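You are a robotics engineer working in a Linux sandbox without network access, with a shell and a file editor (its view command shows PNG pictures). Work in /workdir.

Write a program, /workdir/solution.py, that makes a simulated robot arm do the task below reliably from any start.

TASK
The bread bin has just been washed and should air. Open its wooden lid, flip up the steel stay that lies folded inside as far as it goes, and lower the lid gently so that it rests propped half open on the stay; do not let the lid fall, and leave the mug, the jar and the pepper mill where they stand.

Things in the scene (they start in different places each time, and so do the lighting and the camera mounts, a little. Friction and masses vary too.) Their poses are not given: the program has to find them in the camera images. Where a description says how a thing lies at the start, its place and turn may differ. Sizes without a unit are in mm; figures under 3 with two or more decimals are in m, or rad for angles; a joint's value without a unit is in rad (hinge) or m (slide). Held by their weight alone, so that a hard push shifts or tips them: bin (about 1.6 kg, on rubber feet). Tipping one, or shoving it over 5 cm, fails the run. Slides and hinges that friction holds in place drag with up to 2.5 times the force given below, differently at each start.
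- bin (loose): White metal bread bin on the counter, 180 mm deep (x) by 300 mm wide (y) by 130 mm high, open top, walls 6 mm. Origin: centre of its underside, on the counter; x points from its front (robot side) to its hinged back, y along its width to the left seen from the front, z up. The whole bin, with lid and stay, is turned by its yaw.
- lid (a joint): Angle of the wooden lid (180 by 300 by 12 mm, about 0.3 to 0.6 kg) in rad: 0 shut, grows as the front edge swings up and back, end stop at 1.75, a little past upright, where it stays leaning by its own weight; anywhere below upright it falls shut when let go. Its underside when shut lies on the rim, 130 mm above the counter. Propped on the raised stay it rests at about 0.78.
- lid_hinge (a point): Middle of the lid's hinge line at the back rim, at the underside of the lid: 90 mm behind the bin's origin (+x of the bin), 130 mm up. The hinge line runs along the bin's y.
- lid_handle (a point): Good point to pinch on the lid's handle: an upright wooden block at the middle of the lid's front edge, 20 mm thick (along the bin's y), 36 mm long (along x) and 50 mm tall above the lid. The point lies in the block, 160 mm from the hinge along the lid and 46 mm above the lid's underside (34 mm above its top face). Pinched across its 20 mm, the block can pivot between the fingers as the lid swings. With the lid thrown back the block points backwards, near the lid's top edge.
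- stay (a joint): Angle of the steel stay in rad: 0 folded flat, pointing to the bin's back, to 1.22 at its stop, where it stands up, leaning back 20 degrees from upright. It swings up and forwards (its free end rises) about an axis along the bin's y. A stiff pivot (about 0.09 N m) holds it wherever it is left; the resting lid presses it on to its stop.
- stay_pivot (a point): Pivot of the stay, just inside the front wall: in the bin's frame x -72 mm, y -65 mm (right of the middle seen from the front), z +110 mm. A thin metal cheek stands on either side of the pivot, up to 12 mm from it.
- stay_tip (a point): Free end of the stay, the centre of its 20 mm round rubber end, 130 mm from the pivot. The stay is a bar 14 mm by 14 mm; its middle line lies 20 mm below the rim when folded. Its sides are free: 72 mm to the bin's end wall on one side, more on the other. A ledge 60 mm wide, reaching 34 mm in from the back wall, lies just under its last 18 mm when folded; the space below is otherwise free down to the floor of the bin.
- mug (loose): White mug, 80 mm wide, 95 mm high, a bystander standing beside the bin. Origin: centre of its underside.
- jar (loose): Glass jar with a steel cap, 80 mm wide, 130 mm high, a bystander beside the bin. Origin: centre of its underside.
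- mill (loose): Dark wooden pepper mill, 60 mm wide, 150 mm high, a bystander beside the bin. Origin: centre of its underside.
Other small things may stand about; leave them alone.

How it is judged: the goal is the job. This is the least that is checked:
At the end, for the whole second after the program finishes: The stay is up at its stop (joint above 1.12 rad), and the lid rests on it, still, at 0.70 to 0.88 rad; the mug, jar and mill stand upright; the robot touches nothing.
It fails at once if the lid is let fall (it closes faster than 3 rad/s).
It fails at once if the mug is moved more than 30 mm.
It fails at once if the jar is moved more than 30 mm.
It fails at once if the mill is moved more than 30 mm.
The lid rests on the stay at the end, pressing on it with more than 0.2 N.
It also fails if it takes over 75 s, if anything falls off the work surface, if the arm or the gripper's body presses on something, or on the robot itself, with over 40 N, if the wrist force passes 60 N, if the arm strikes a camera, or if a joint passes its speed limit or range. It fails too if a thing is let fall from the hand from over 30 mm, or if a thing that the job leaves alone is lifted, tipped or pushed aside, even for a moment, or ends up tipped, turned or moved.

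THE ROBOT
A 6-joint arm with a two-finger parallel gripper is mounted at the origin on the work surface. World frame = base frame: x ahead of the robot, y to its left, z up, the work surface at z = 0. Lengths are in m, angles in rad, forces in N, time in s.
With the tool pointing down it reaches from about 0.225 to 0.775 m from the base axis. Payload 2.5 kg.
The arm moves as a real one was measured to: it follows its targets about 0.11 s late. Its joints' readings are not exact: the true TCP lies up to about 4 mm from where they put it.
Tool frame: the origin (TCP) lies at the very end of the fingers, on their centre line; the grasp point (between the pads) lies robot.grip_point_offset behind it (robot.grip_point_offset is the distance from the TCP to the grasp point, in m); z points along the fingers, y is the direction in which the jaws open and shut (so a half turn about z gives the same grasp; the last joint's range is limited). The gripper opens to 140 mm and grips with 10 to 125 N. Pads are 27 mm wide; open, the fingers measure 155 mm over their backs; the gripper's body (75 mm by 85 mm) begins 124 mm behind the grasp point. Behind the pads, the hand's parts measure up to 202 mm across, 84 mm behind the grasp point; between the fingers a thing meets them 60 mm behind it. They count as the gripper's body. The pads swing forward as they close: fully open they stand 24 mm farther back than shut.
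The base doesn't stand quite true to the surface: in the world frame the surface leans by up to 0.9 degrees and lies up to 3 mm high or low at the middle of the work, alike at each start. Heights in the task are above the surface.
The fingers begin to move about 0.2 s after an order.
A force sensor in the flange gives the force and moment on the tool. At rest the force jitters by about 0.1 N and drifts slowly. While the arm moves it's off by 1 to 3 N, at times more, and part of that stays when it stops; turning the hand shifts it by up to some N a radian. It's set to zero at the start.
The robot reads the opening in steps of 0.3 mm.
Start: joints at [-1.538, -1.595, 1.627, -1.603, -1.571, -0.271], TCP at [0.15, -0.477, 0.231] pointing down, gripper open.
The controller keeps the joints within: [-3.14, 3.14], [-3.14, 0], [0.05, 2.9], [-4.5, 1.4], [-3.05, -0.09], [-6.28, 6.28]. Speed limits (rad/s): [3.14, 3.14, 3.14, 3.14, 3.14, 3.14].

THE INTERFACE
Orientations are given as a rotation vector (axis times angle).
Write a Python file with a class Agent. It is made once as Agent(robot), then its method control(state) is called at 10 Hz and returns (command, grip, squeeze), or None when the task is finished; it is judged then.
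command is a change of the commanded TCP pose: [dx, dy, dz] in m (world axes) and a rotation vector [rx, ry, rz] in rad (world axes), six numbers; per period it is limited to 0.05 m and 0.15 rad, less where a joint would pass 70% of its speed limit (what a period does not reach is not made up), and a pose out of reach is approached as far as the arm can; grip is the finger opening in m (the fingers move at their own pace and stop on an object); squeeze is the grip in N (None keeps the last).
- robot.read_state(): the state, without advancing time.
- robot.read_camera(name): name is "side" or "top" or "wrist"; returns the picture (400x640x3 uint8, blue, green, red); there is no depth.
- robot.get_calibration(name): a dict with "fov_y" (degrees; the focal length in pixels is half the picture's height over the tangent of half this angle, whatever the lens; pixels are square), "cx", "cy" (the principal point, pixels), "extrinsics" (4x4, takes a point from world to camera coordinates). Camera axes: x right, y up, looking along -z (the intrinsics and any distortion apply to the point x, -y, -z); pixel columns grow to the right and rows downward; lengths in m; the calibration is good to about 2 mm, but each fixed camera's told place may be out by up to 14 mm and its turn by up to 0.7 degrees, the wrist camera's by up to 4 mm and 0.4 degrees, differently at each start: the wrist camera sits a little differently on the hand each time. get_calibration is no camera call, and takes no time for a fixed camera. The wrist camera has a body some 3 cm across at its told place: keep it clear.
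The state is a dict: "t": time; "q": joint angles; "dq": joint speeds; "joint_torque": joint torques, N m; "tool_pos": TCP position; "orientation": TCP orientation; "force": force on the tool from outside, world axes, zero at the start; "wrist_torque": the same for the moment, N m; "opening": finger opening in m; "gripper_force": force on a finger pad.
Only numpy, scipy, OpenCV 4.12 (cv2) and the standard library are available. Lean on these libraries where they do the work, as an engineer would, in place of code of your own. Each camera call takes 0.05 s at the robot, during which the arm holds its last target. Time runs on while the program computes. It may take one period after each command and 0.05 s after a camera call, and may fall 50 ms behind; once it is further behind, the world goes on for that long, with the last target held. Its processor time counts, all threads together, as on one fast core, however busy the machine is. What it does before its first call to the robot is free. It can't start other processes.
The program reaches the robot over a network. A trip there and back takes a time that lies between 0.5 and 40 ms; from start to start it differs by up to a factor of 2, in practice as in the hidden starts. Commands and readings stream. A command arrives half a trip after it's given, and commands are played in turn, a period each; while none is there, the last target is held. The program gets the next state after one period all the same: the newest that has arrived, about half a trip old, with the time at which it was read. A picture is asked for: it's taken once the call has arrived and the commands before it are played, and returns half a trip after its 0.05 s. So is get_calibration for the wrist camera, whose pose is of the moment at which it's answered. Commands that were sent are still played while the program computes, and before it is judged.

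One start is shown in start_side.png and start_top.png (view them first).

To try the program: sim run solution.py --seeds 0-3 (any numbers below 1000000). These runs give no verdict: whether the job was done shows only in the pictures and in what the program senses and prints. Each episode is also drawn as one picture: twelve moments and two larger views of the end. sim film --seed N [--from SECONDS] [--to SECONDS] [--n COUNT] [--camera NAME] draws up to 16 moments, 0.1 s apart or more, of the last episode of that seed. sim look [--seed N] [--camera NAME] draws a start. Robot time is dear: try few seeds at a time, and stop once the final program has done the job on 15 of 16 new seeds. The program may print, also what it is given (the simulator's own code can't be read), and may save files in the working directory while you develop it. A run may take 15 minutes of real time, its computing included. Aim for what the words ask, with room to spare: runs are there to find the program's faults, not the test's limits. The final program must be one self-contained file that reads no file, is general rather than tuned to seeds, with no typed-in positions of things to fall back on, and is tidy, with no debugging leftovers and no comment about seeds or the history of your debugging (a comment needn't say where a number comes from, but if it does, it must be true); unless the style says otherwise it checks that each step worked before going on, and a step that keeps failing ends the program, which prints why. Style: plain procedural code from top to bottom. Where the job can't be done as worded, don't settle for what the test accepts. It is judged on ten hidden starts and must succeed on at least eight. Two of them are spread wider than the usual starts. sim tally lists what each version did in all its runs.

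View /workdir/start_side.png

View /workdir/start_top.png

```bash
cd /workdir; ls -la; sim --help; sim run --help; sim film --help; sim look --help; nproc
```

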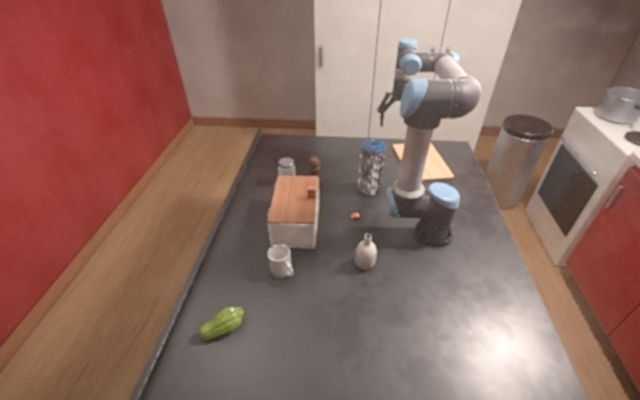

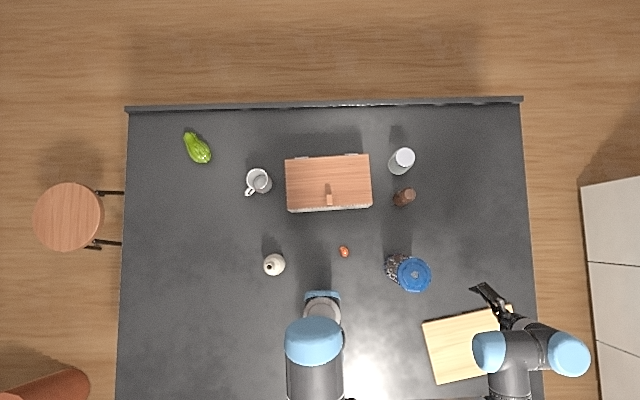

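```text
total 664
drwxr-xr-x  3 agent agent   4096 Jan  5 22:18 .
drwxr-xr-x 23 root  root    4096 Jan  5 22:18 ..
drwxr-xr-x  2 agent agent   4096 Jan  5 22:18 pics
-rw-r--r--  1 agent agent 304556 Jan  1  1970 start_side.png
-rw-r--r--  1 agent agent 356771 Jan  1  1970 start_top.png
usage: sim [-h] {run,look,film,tally} ...

positional arguments:
  {run,look,film,tally}

options:
  -h, --help            show this help message and exit
usage: sim run [-h] [--seeds SEEDS] [--film] program

positional arguments:
  program

options:
  -h, --help     show this help message and exit
  --seeds SEEDS
  --film
usage: sim film [-h] [--seed SEED] [--from START] [--to STOP] [--n N]
                [--camera CAMERA]

options:
  -h, --help       show this help message and exit
  --seed SEED
  --from START
  --to STOP
  --n N
  --camera CAMERA
usage: sim look [-h] [--seed SEED] [--camera CAMERA]

options:
  -h, --help       show this help message and exit
  --seed SEED
  --camera CAMERA
4
```

```bash
cd /workdir; for s in 1 2 3; do sim look --seed $s; done; sim look --seed 0 --camera wrist; ls pics
cat > probe.py <<'E'
import numpy as np, cv2, pickle, time
class Agent:
    def __init__(s, robot):
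        s.r=robot
        print([a for a in dir(robot) if not a.startswith('_')], robot.grip_point_offset)
        st=robot.read_state(); print(st)
        d={'st':st}
        for c in ['side','top','wrist']:
            d[c]=(robot.read_camera(c),robot.get_calibration(c)); print(c,d[c][1])
        pickle.dump(d,open('data/p_%d.pkl'%(time.time()*1000),'wb'))
    def control(s,state): return None
E
mkdir -p data; time sim run probe.py --seeds 0; ls data pics; python3 -c "import cv2,scipy;print(cv2.__version__)"
```

```text
picture: /workdir/pics/look_1.png
picture: /workdir/pics/look_2.png
picture: /workdir/pics/look_3.png
picture: /workdir/pics/look_4.png
look_1.png
look_2.png
look_3.png
look_4.png
seed 0: ran (1.52 s)
  peaks (forces smoothed over 0.04 s; joint_speed as a share of its limit): {'wrist_N': 0.02, 'joint_speed': 0.0}
  printed:
    ['IKError', 'get_calibration', 'grip_point_offset', 'read_camera', 'read_state'] 0.0188
    {'t': 0.0, 'q': array([-1.538304, -1.5945  ,  1.6272  , -1.6035  , -1.5708  , -0.271308]), 'dq': array([ 4.77002710e-04, -7.53680231e-05, -1.38410525e-03,  2.73165991e-04,
           -6.91367276e-04,  2.11040093e-04]), 'joint_torque': array([ 1.77354776e-01, -2.27741575e+01, -2.36998738e+01, -2.63898934e+00,
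           -1.16474746e-03,  2.66230699e-03]), 'tool_pos': array([ 0.14957741, -0.47711115,  0.23119886]), 'orientation': array([ 2.53199933e+00, -1.85971810e+00, -9.72029923e-07]), 'force': array([0., 0., 0.]), 'wrist_torque': array([-4.73592192e-05, -6.66359344e-04,  4.03087697e-04]), 'gripper_force': 0.0, 'opening': 0.140007}
    side {'fov_y': 59.74787102285238, 'cx': 315.8482312576921, 'cy': 202.81845527573793, 'extrinsics': array([[-0.99049154, -0.13574215,  0.02237366,  0.50264364],
           [ 0.10254984, -0.62009154,  0.77779818, -0.15344694],
           [-0.09170628,  0.77269693,  0.62811576, -1.409718  ],
           [ 0.        ,  0.        ,  0.        ,  1.        ]])}
    top {'fov_y': 63.130213490903714, 'cx': 321.24346278413276, 'cy': 200.1925843946262, 'extrinsics': array([[-0.01303029, -0.99984977,  0.01143051, -0.01892621],
           [ 0.99514555, -0.01185208,  0.09769776, -0.52857524],
           [-0.09754761,  0.01264805,  0.99515049, -1.21700005],
           [ 0.        ,  0.        ,  0.        ,  1.        ]])}
    wrist {'fov_y': 70.0422195085909, 'cx': 321.47937795042566, 'cy': 201.98800995636094, 'extrinsics': array([[-9.54033200e-01, -2.99700323e-01, -6.08178936e-04,
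            -1.96535172e-02],
           [ 2.91242472e-01, -9.26626873e-01, -2.37782379e-01,
            -4.54082852e-01],
           [ 7.06999011e-02, -2.27029412e-01,  9.71318264e-01,
            -5.78436001e-01],
           [ 0.00000000e+00,  0.00000000e+00,  0.00000000e+00,
             1.00000000e+00]])}
1 run
data:
p_1799188226070.pkl

pics:
look_1.png
look_2.png
look_3.png
look_4.png
4.12.0

real	0m2.740s
user	0m0.029s
sys	0m0.000s
```

View /workdir/pics/look_1.png

View /workdir/pics/look_2.png

View /workdir/pics/look_4.png

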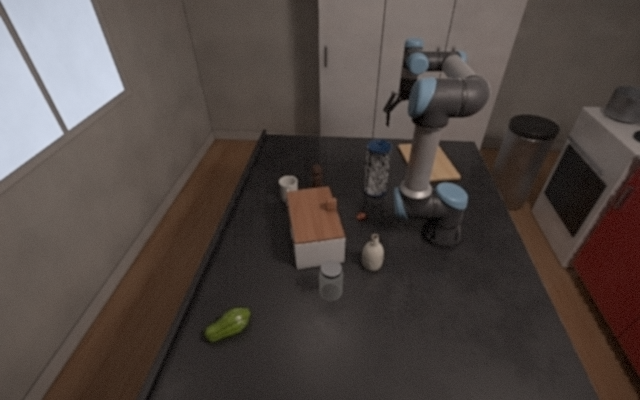

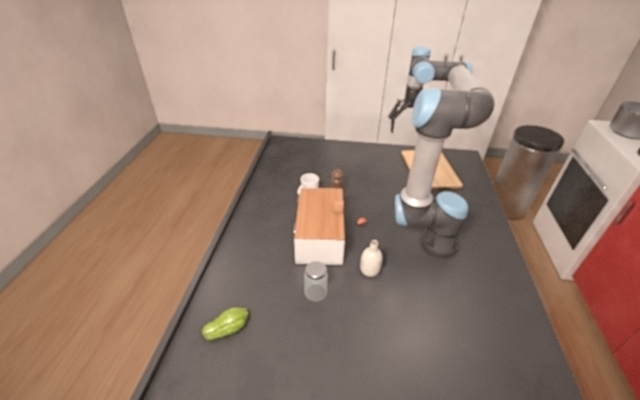

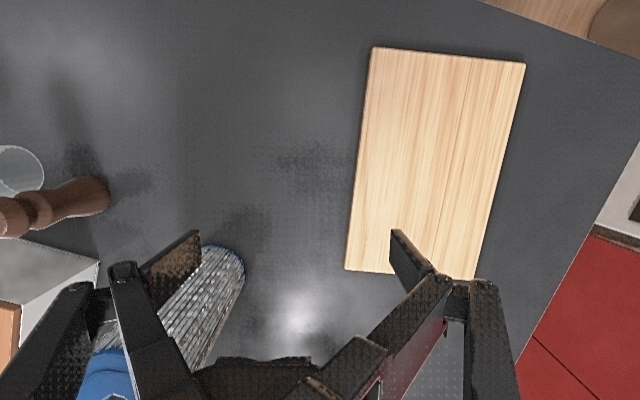

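```bash
cd /workdir; cat > kin.py <<'E'
import numpy as np
from scipy.spatial.transform import Rotation as Ro
def fk(q,e=True):
    if e: d=[.1625,0,0,.1333,.0997,.0996];a=[0,-.425,-.3922,0,0,0]
    else: d=[.089159,0,0,.10915,.09465,.0823];a=[0,-.425,-.39225,0,0,0]
    al=[np.pi/2,0,0,np.pi/2,-np.pi/2,0]
    T=np.diag([-1.,-1,1,1]);o=[]
    for i in range(6):
        c,s,ca,sa=np.cos(q[i]),np.sin(q[i]),np.cos(al[i]),np.sin(al[i])
        T=T@np.array([[c,-s*ca,s*sa,a[i]*c],[s,c*ca,-c*sa,a[i]*s],[0,sa,ca,d[i]],[0,0,0,1]]);o.append(T)
    return o
if __name__=='__main__':
    import pickle,glob
    np.set_printoptions(precision=4,suppress=True)
    d=pickle.load(open(sorted(glob.glob('data/p_*'))[0],'rb'));st=d['st']
    T=np.eye(4);T[:3,:3]=Ro.from_rotvec(st['orientation']).as_matrix();T[:3,3]=st['tool_pos']
    print(T)
    for e in (1,0): print(np.linalg.inv(fk(st['q'],e)[-1])@T)
    print(np.linalg.inv(T)@np.linalg.inv(d['wrist'][1]['extrinsics']))
    for c in('top','side'):print(np.linalg.inv(d[c][1]['extrinsics']))
E
python3 kin.py
for s in $(seq 1 16); do sim look --seed $s --camera top; done >/dev/null
python3 -c "
import cv2,numpy as np
im=[cv2.imread('pics/look_%d.png'%i)[70:330,140:500] for i in range(5,21)]
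cv2.imwrite('m.png',np.vstack([np.hstack(im[i:i+4]) for i in range(0,16,4)]))"
```

View /workdir/m.png

```text
[[ 0.2991 -0.9542 -0.      0.1496]
 [-0.9542 -0.2991 -0.     -0.4771]
 [ 0.      0.     -1.      0.2312]
 [ 0.      0.      0.      1.    ]]
[[ 0.      1.      0.     -0.0006]
 [-1.      0.     -0.     -0.0003]
 [-0.     -0.      1.      0.2438]
 [ 0.      0.      0.      1.    ]]
[[ 0.      1.      0.     -0.0226]
 [-1.      0.     -0.     -0.0116]
 [-0.     -0.      1.      0.1877]
 [ 0.      0.      0.      1.    ]]
[[ 0.0006  0.9713  0.2378  0.0786]
 [ 1.     -0.0007  0.0005  0.0196]
 [ 0.0006  0.2378 -0.9713 -0.2227]
 [ 0.      0.      0.      1.    ]]
[[-0.013   0.9951 -0.0975  0.407 ]
 [-0.9998 -0.0119  0.0126 -0.0098]
 [ 0.0114  0.0977  0.9952  1.263 ]
 [ 0.      0.      0.      1.    ]]
[[-0.9905  0.1025 -0.0917  0.3843]
 [-0.1357 -0.6201  0.7727  1.0624]
 [ 0.0224  0.7778  0.6281  0.9936]
 [ 0.      0.      0.      1.    ]]
```

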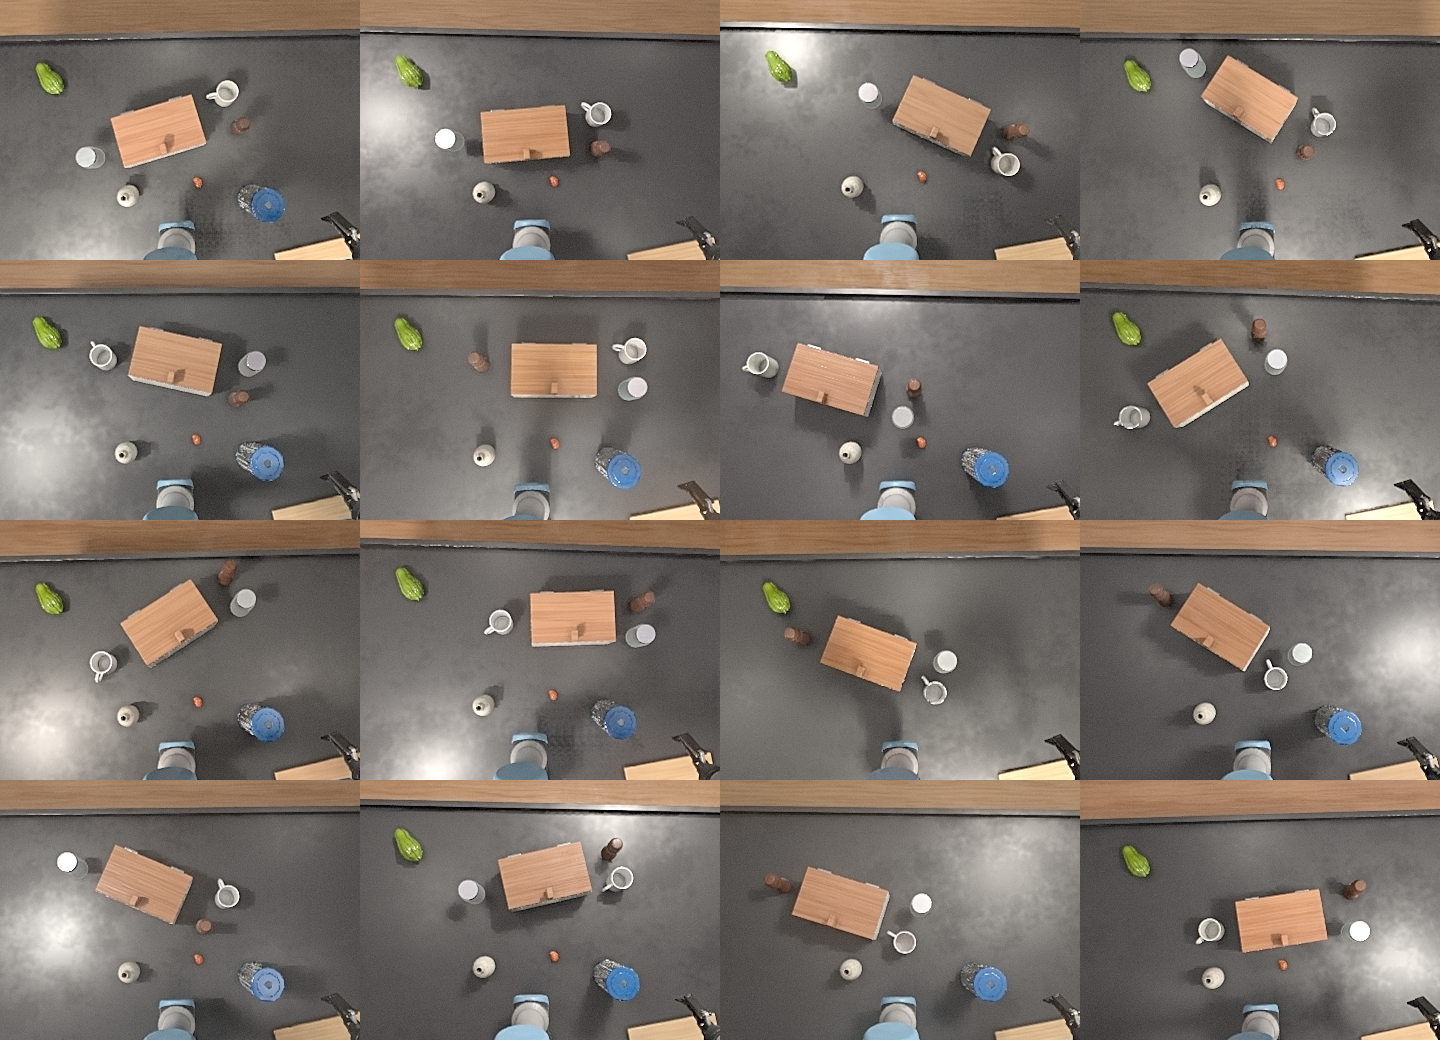

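```bash
cd /workdir; cat > a_head.py <<'E'
"""Open the bread bin, raise its stay and lower the lid on to it.

The job is one generator, do_job, that reads from top to bottom; each of its
yields is one control period. Lengths are in m, angles in rad, forces in N.
"""
from types import SimpleNamespace

import cv2
import numpy as np
from scipy.ndimage import map_coordinates
from scipy.optimize import least_squares
from scipy.spatial.transform import Rotation

PERIOD = 0.1
UP = np.array([0.0, 0.0, 1.0])

# The bin, in its own frame.
HINGE = np.array([0.090, 0.0, 0.130])
LID_DEPTH, LID_WIDTH, LID_THICKNESS = 0.180, 0.300, 0.012
LID_TOP = HINGE[2] + LID_THICKNESS
LID_STOP, LID_PROPPED = 1.75, 0.78
HANDLE_THICKNESS = 0.020
PIVOT = np.array([-0.072, -0.065, 0.110])
STAY_LENGTH, STAY_THICKNESS, STAY_STOP = 0.130, 0.014, 1.22

# Where the hand works.
HANDLE_ALONG, HANDLE_ABOVE = 0.162, 0.048
STAY_GRASP = 0.100
TRAVEL_HEIGHT, VIEW_HEIGHT = 0.36, 0.30
JAWS_WIDE, JAWS_READY = 0.140, 0.055


class StepFailed(Exception):
    """A step did not work; the message says why."""


# ---------------------------------------------------------------- geometry

def to_world(box, points):
    """Points of the bin's frame in the world; box is (x, y, z, yaw)."""
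    return Rotation.from_euler("z", box[3]).apply(points) + box[:3]


def to_bin(box, points):
    return Rotation.from_euler("z", -box[3]).apply(points - box[:3])


def lid_point(angle, along, above, y=0.0):
    """A point of the lid in the bin's frame."""
    return HINGE + Rotation.from_euler("y", angle).apply([-along, y, above])


def stay_point(angle, along):
    """A point of the stay's middle line in the bin's frame."""
    return PIVOT + along * np.array([np.cos(angle), 0.0, np.sin(angle)])


def hand_rotation(yaw, tilt=0.0):
    """Jaws along the bin's y, camera to its front, fingers tilted to its back."""
    return Rotation.from_euler("ZY", [yaw, np.pi - tilt])


# ------------------------------------------------------------------ vision

def take_view(robot, name):
    image = robot.read_camera(name)
    calibration = robot.get_calibration(name)
    focal = image.shape[0] / 2 / np.tan(np.radians(calibration["fov_y"]) / 2)
    return SimpleNamespace(image=image, focal=focal,
                           centre=np.array([calibration["cx"], calibration["cy"]]),
                           extrinsics=np.array(calibration["extrinsics"]))


def project(view, points):
    """Pixel (column, row) of world points."""
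    local = points @ view.extrinsics[:3, :3].T + view.extrinsics[:3, 3]
    return view.centre + view.focal * local[..., :2] * [1, -1] / -local[..., 2:]


def sample(plane, pixels):
    return map_coordinates(plane, [pixels[..., 1], pixels[..., 0]], order=1)


def wood_mask(image):
    hue, saturation, value = cv2.split(cv2.cvtColor(image, cv2.COLOR_BGR2HSV))
    return (((hue < 20) | (hue > 175)) & (saturation > 50) & (value > 45)).astype(np.float32)


def find_bin(view):
    """Rough pose of the shut bin: the best lid-sized patch of wood with none round it."""
    cell, rim = 0.005, 0.025
    x, y = np.meshgrid(np.arange(0.1, 1.05, cell), np.arange(-0.6, 0.6, cell), indexing="ij")
    wood = sample(wood_mask(view.image), project(view, np.dstack([x, y, np.full_like(x, LID_TOP)])))
    u, v = np.mgrid[-44:45, -44:45] * cell
    best_score, box = 0.6, None
    for yaw in np.radians(np.arange(-90, 90, 3)):
        c, s = np.cos(yaw), np.sin(yaw)
        out = np.maximum(abs(c * u + s * v) - LID_DEPTH / 2, abs(c * v - s * u) - LID_WIDTH / 2)
        inside, ring = out <= 0, (out > 0) & (out < rim)
        kernel = (inside / inside.sum() - ring / ring.sum()).astype(np.float32)
        score = cv2.filter2D(wood, -1, kernel, borderType=cv2.BORDER_CONSTANT)
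        at = np.unravel_index(score.argmax(), score.shape)
        if score[at] > best_score:
            best_score, box = score[at], np.array([x[at], y[at], 0.0, yaw])
    return box

E
cat > c_motion.py <<'E'

# ------------------------------------------------------------------ motion

def step(arm, point, rotation):
    """Command the grasp point and the hand's rotation for one period."""
    tip = [0.0, 0.0, arm.robot.grip_point_offset]
    shift = point + rotation.apply(tip) - arm.point - arm.rotation.apply(tip)
    turn = (rotation * arm.rotation.inv()).as_rotvec()
    arm.point, arm.rotation = point, rotation
    yield np.concatenate([shift, turn]), arm.jaws, arm.squeeze


def measured_pose(arm):
    """The grasp point and the hand's rotation as the joints give them."""
    rotation = Rotation.from_rotvec(arm.state["orientation"])
    return arm.state["tool_pos"] - rotation.apply([0.0, 0.0, arm.robot.grip_point_offset]), rotation


def wait(arm, seconds):
    for _ in range(round(seconds / PERIOD)):
        yield from step(arm, arm.point, arm.rotation)


def move(arm, point, rotation=None, speed=0.25, force_limit=20.0):
    """Move smoothly along a straight line; fails on a collision or if it does not arrive."""
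    rotation = arm.rotation if rotation is None else rotation
    free_force = arm.state["force"]
    for _ in range(3):
        start, start_rotation = arm.point, arm.rotation
        turn = (rotation * start_rotation.inv()).as_rotvec()
        distance = np.linalg.norm(point - start)
        seconds = max(distance / speed, 2.2 * np.sqrt(distance), np.linalg.norm(turn) / 0.93, 0.2)
        for phase in np.linspace(0, np.pi, int(np.ceil(seconds / PERIOD)) + 1)[1:]:
            share = (1 - np.cos(phase)) / 2
            yield from step(arm, start + share * (point - start),
                            Rotation.from_rotvec(share * turn) * start_rotation)
            if np.linalg.norm(arm.state["force"] - free_force) > force_limit:
                yield from step(arm, *measured_pose(arm))
                raise StepFailed("the hand ran into something")
        yield from wait(arm, 0.3)
        actual, actual_rotation = measured_pose(arm)
        if np.linalg.norm(actual - point) < 0.002 and (actual_rotation * rotation.inv()).magnitude() < 0.01:
            return
        yield from wait(arm, 0.3)
        arm.point, arm.rotation = measured_pose(arm)
    raise StepFailed(f"the arm cannot reach {np.round(point, 3)}")

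E
cat > e_agent.py <<'E'

class Agent:
    def __init__(self, robot):
        self.arm = SimpleNamespace(robot=robot, state=None, point=None, rotation=None,
                                   jaws=JAWS_WIDE, squeeze=None)
        self.job = do_job(self.arm)

    def control(self, state):
        self.arm.state = state
        try:
            return next(self.job, None)
        except StepFailed as reason:
            print(f"Stopped at {state['t']:.1f} s: {reason}.")
            return None
E
cat > t_job.py <<'E'
import pickle,time
def do_job(arm):
    arm.point, arm.rotation = measured_pose(arm)
    top=take_view(arm.robot,'top'); box=find_bin(top); print(box)
    yield from move(arm, np.append(arm.point[:2],TRAVEL_HEIGHT))
    views=[]
    for turn,h in ((np.pi,TRAVEL_HEIGHT-.03),(0.02,VIEW_HEIGHT)):
        R=hand_rotation(box[3]+turn)
        yield from move(arm, to_world(box,[0,0,h])-R.apply([0.06,0.02,0]),R,speed=.3)
        views.append(take_view(arm.robot,'wrist')); print(arm.state['t'],arm.state['q'],arm.state['force'],measured_pose(arm)[0]-arm.point)
    pickle.dump((top,box,views),open('data/v_%d.pkl'%(time.time()*1000),'wb'))
E
cat a_head.py c_motion.py t_job.py e_agent.py > t.py; sim run t.py --seeds 1-4
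python3 -c "
import cv2,numpy as np,glob,pickle
cv2.imwrite('m.png',np.vstack([np.hstack([v.image for v in pickle.load(open(f,'rb'))[2]]) for f in sorted(glob.glob('data/v_*'))]))"
```

View /workdir/m.png

```text
seed 1: ran (9.03 s, 0.14 s of it while the program computed)
  peaks (forces smoothed over 0.04 s; joint_speed as a share of its limit): {'wrist_N': 1.07, 'joint_speed': 0.46}
  printed:
    [0.505      0.085      0.         0.26179939]
    3.8083 [-0.103608 -1.701192  1.519944 -1.389504 -1.5708   -0.365376] [ 0.59298013  5.41210446 -0.94764676] [-1.38659946e-05 -1.22696112e-05 -1.76098564e-05]
    7.6167 [-0.091416 -1.40862   1.299636 -1.461792 -1.5708    2.768256] [-5.94523024  1.33874248  0.05399565] [-2.76378378e-06 -3.15392666e-07 -7.58339007e-06]
seed 2: ran (10.44 s, 0.15 s of it while the program computed)
  peaks (forces smoothed over 0.04 s; joint_speed as a share of its limit): {'wrist_N': 1.65, 'joint_speed': 0.69}
  printed:
    [0.97       0.45       0.         0.05235988]
    Stopped at 9.1 s: the arm cannot reach [0.909 0.467 0.33 ].
seed 3: ran (10.32 s, 0.14 s of it while the program computed)
  peaks (forces smoothed over 0.04 s; joint_speed as a share of its limit): {'wrist_N': 1.81, 'joint_speed': 0.69}
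  printed:
    [0.96       0.45       0.         0.05235988]
    Stopped at 9.0 s: the arm cannot reach [0.899 0.467 0.33 ].
seed 4: ran (9.27 s, 0.14 s of it while the program computed)
  peaks (forces smoothed over 0.04 s; joint_speed as a share of its limit): {'wrist_N': 1.07, 'joint_speed': 0.44}
  printed:
    [ 0.63        0.045       0.         -0.57595865]
    4.1 [-0.06738  -1.336032  1.133904 -1.368612 -1.570788  0.508548] [ 1.72990687 -0.55170231 -0.29180512] [-1.08384508e-05  3.34331198e-06 -3.39780115e-05]
    7.8833 [-0.206676 -1.154616  0.966408 -1.382592 -1.5708    3.490776] [ 3.86965978  4.42835044 -0.73439708] [ 2.89600689e-06  7.98993356e-07 -9.77377592e-07]
seed 1 drawn, picture: /workdir/pics/film_5_1.png
seed 2 drawn, picture: /workdir/pics/film_5_2.png
seed 3 drawn, picture: /workdir/pics/film_5_3.png
seed 4 drawn, picture: /workdir/pics/film_5_4.png
4 run
```

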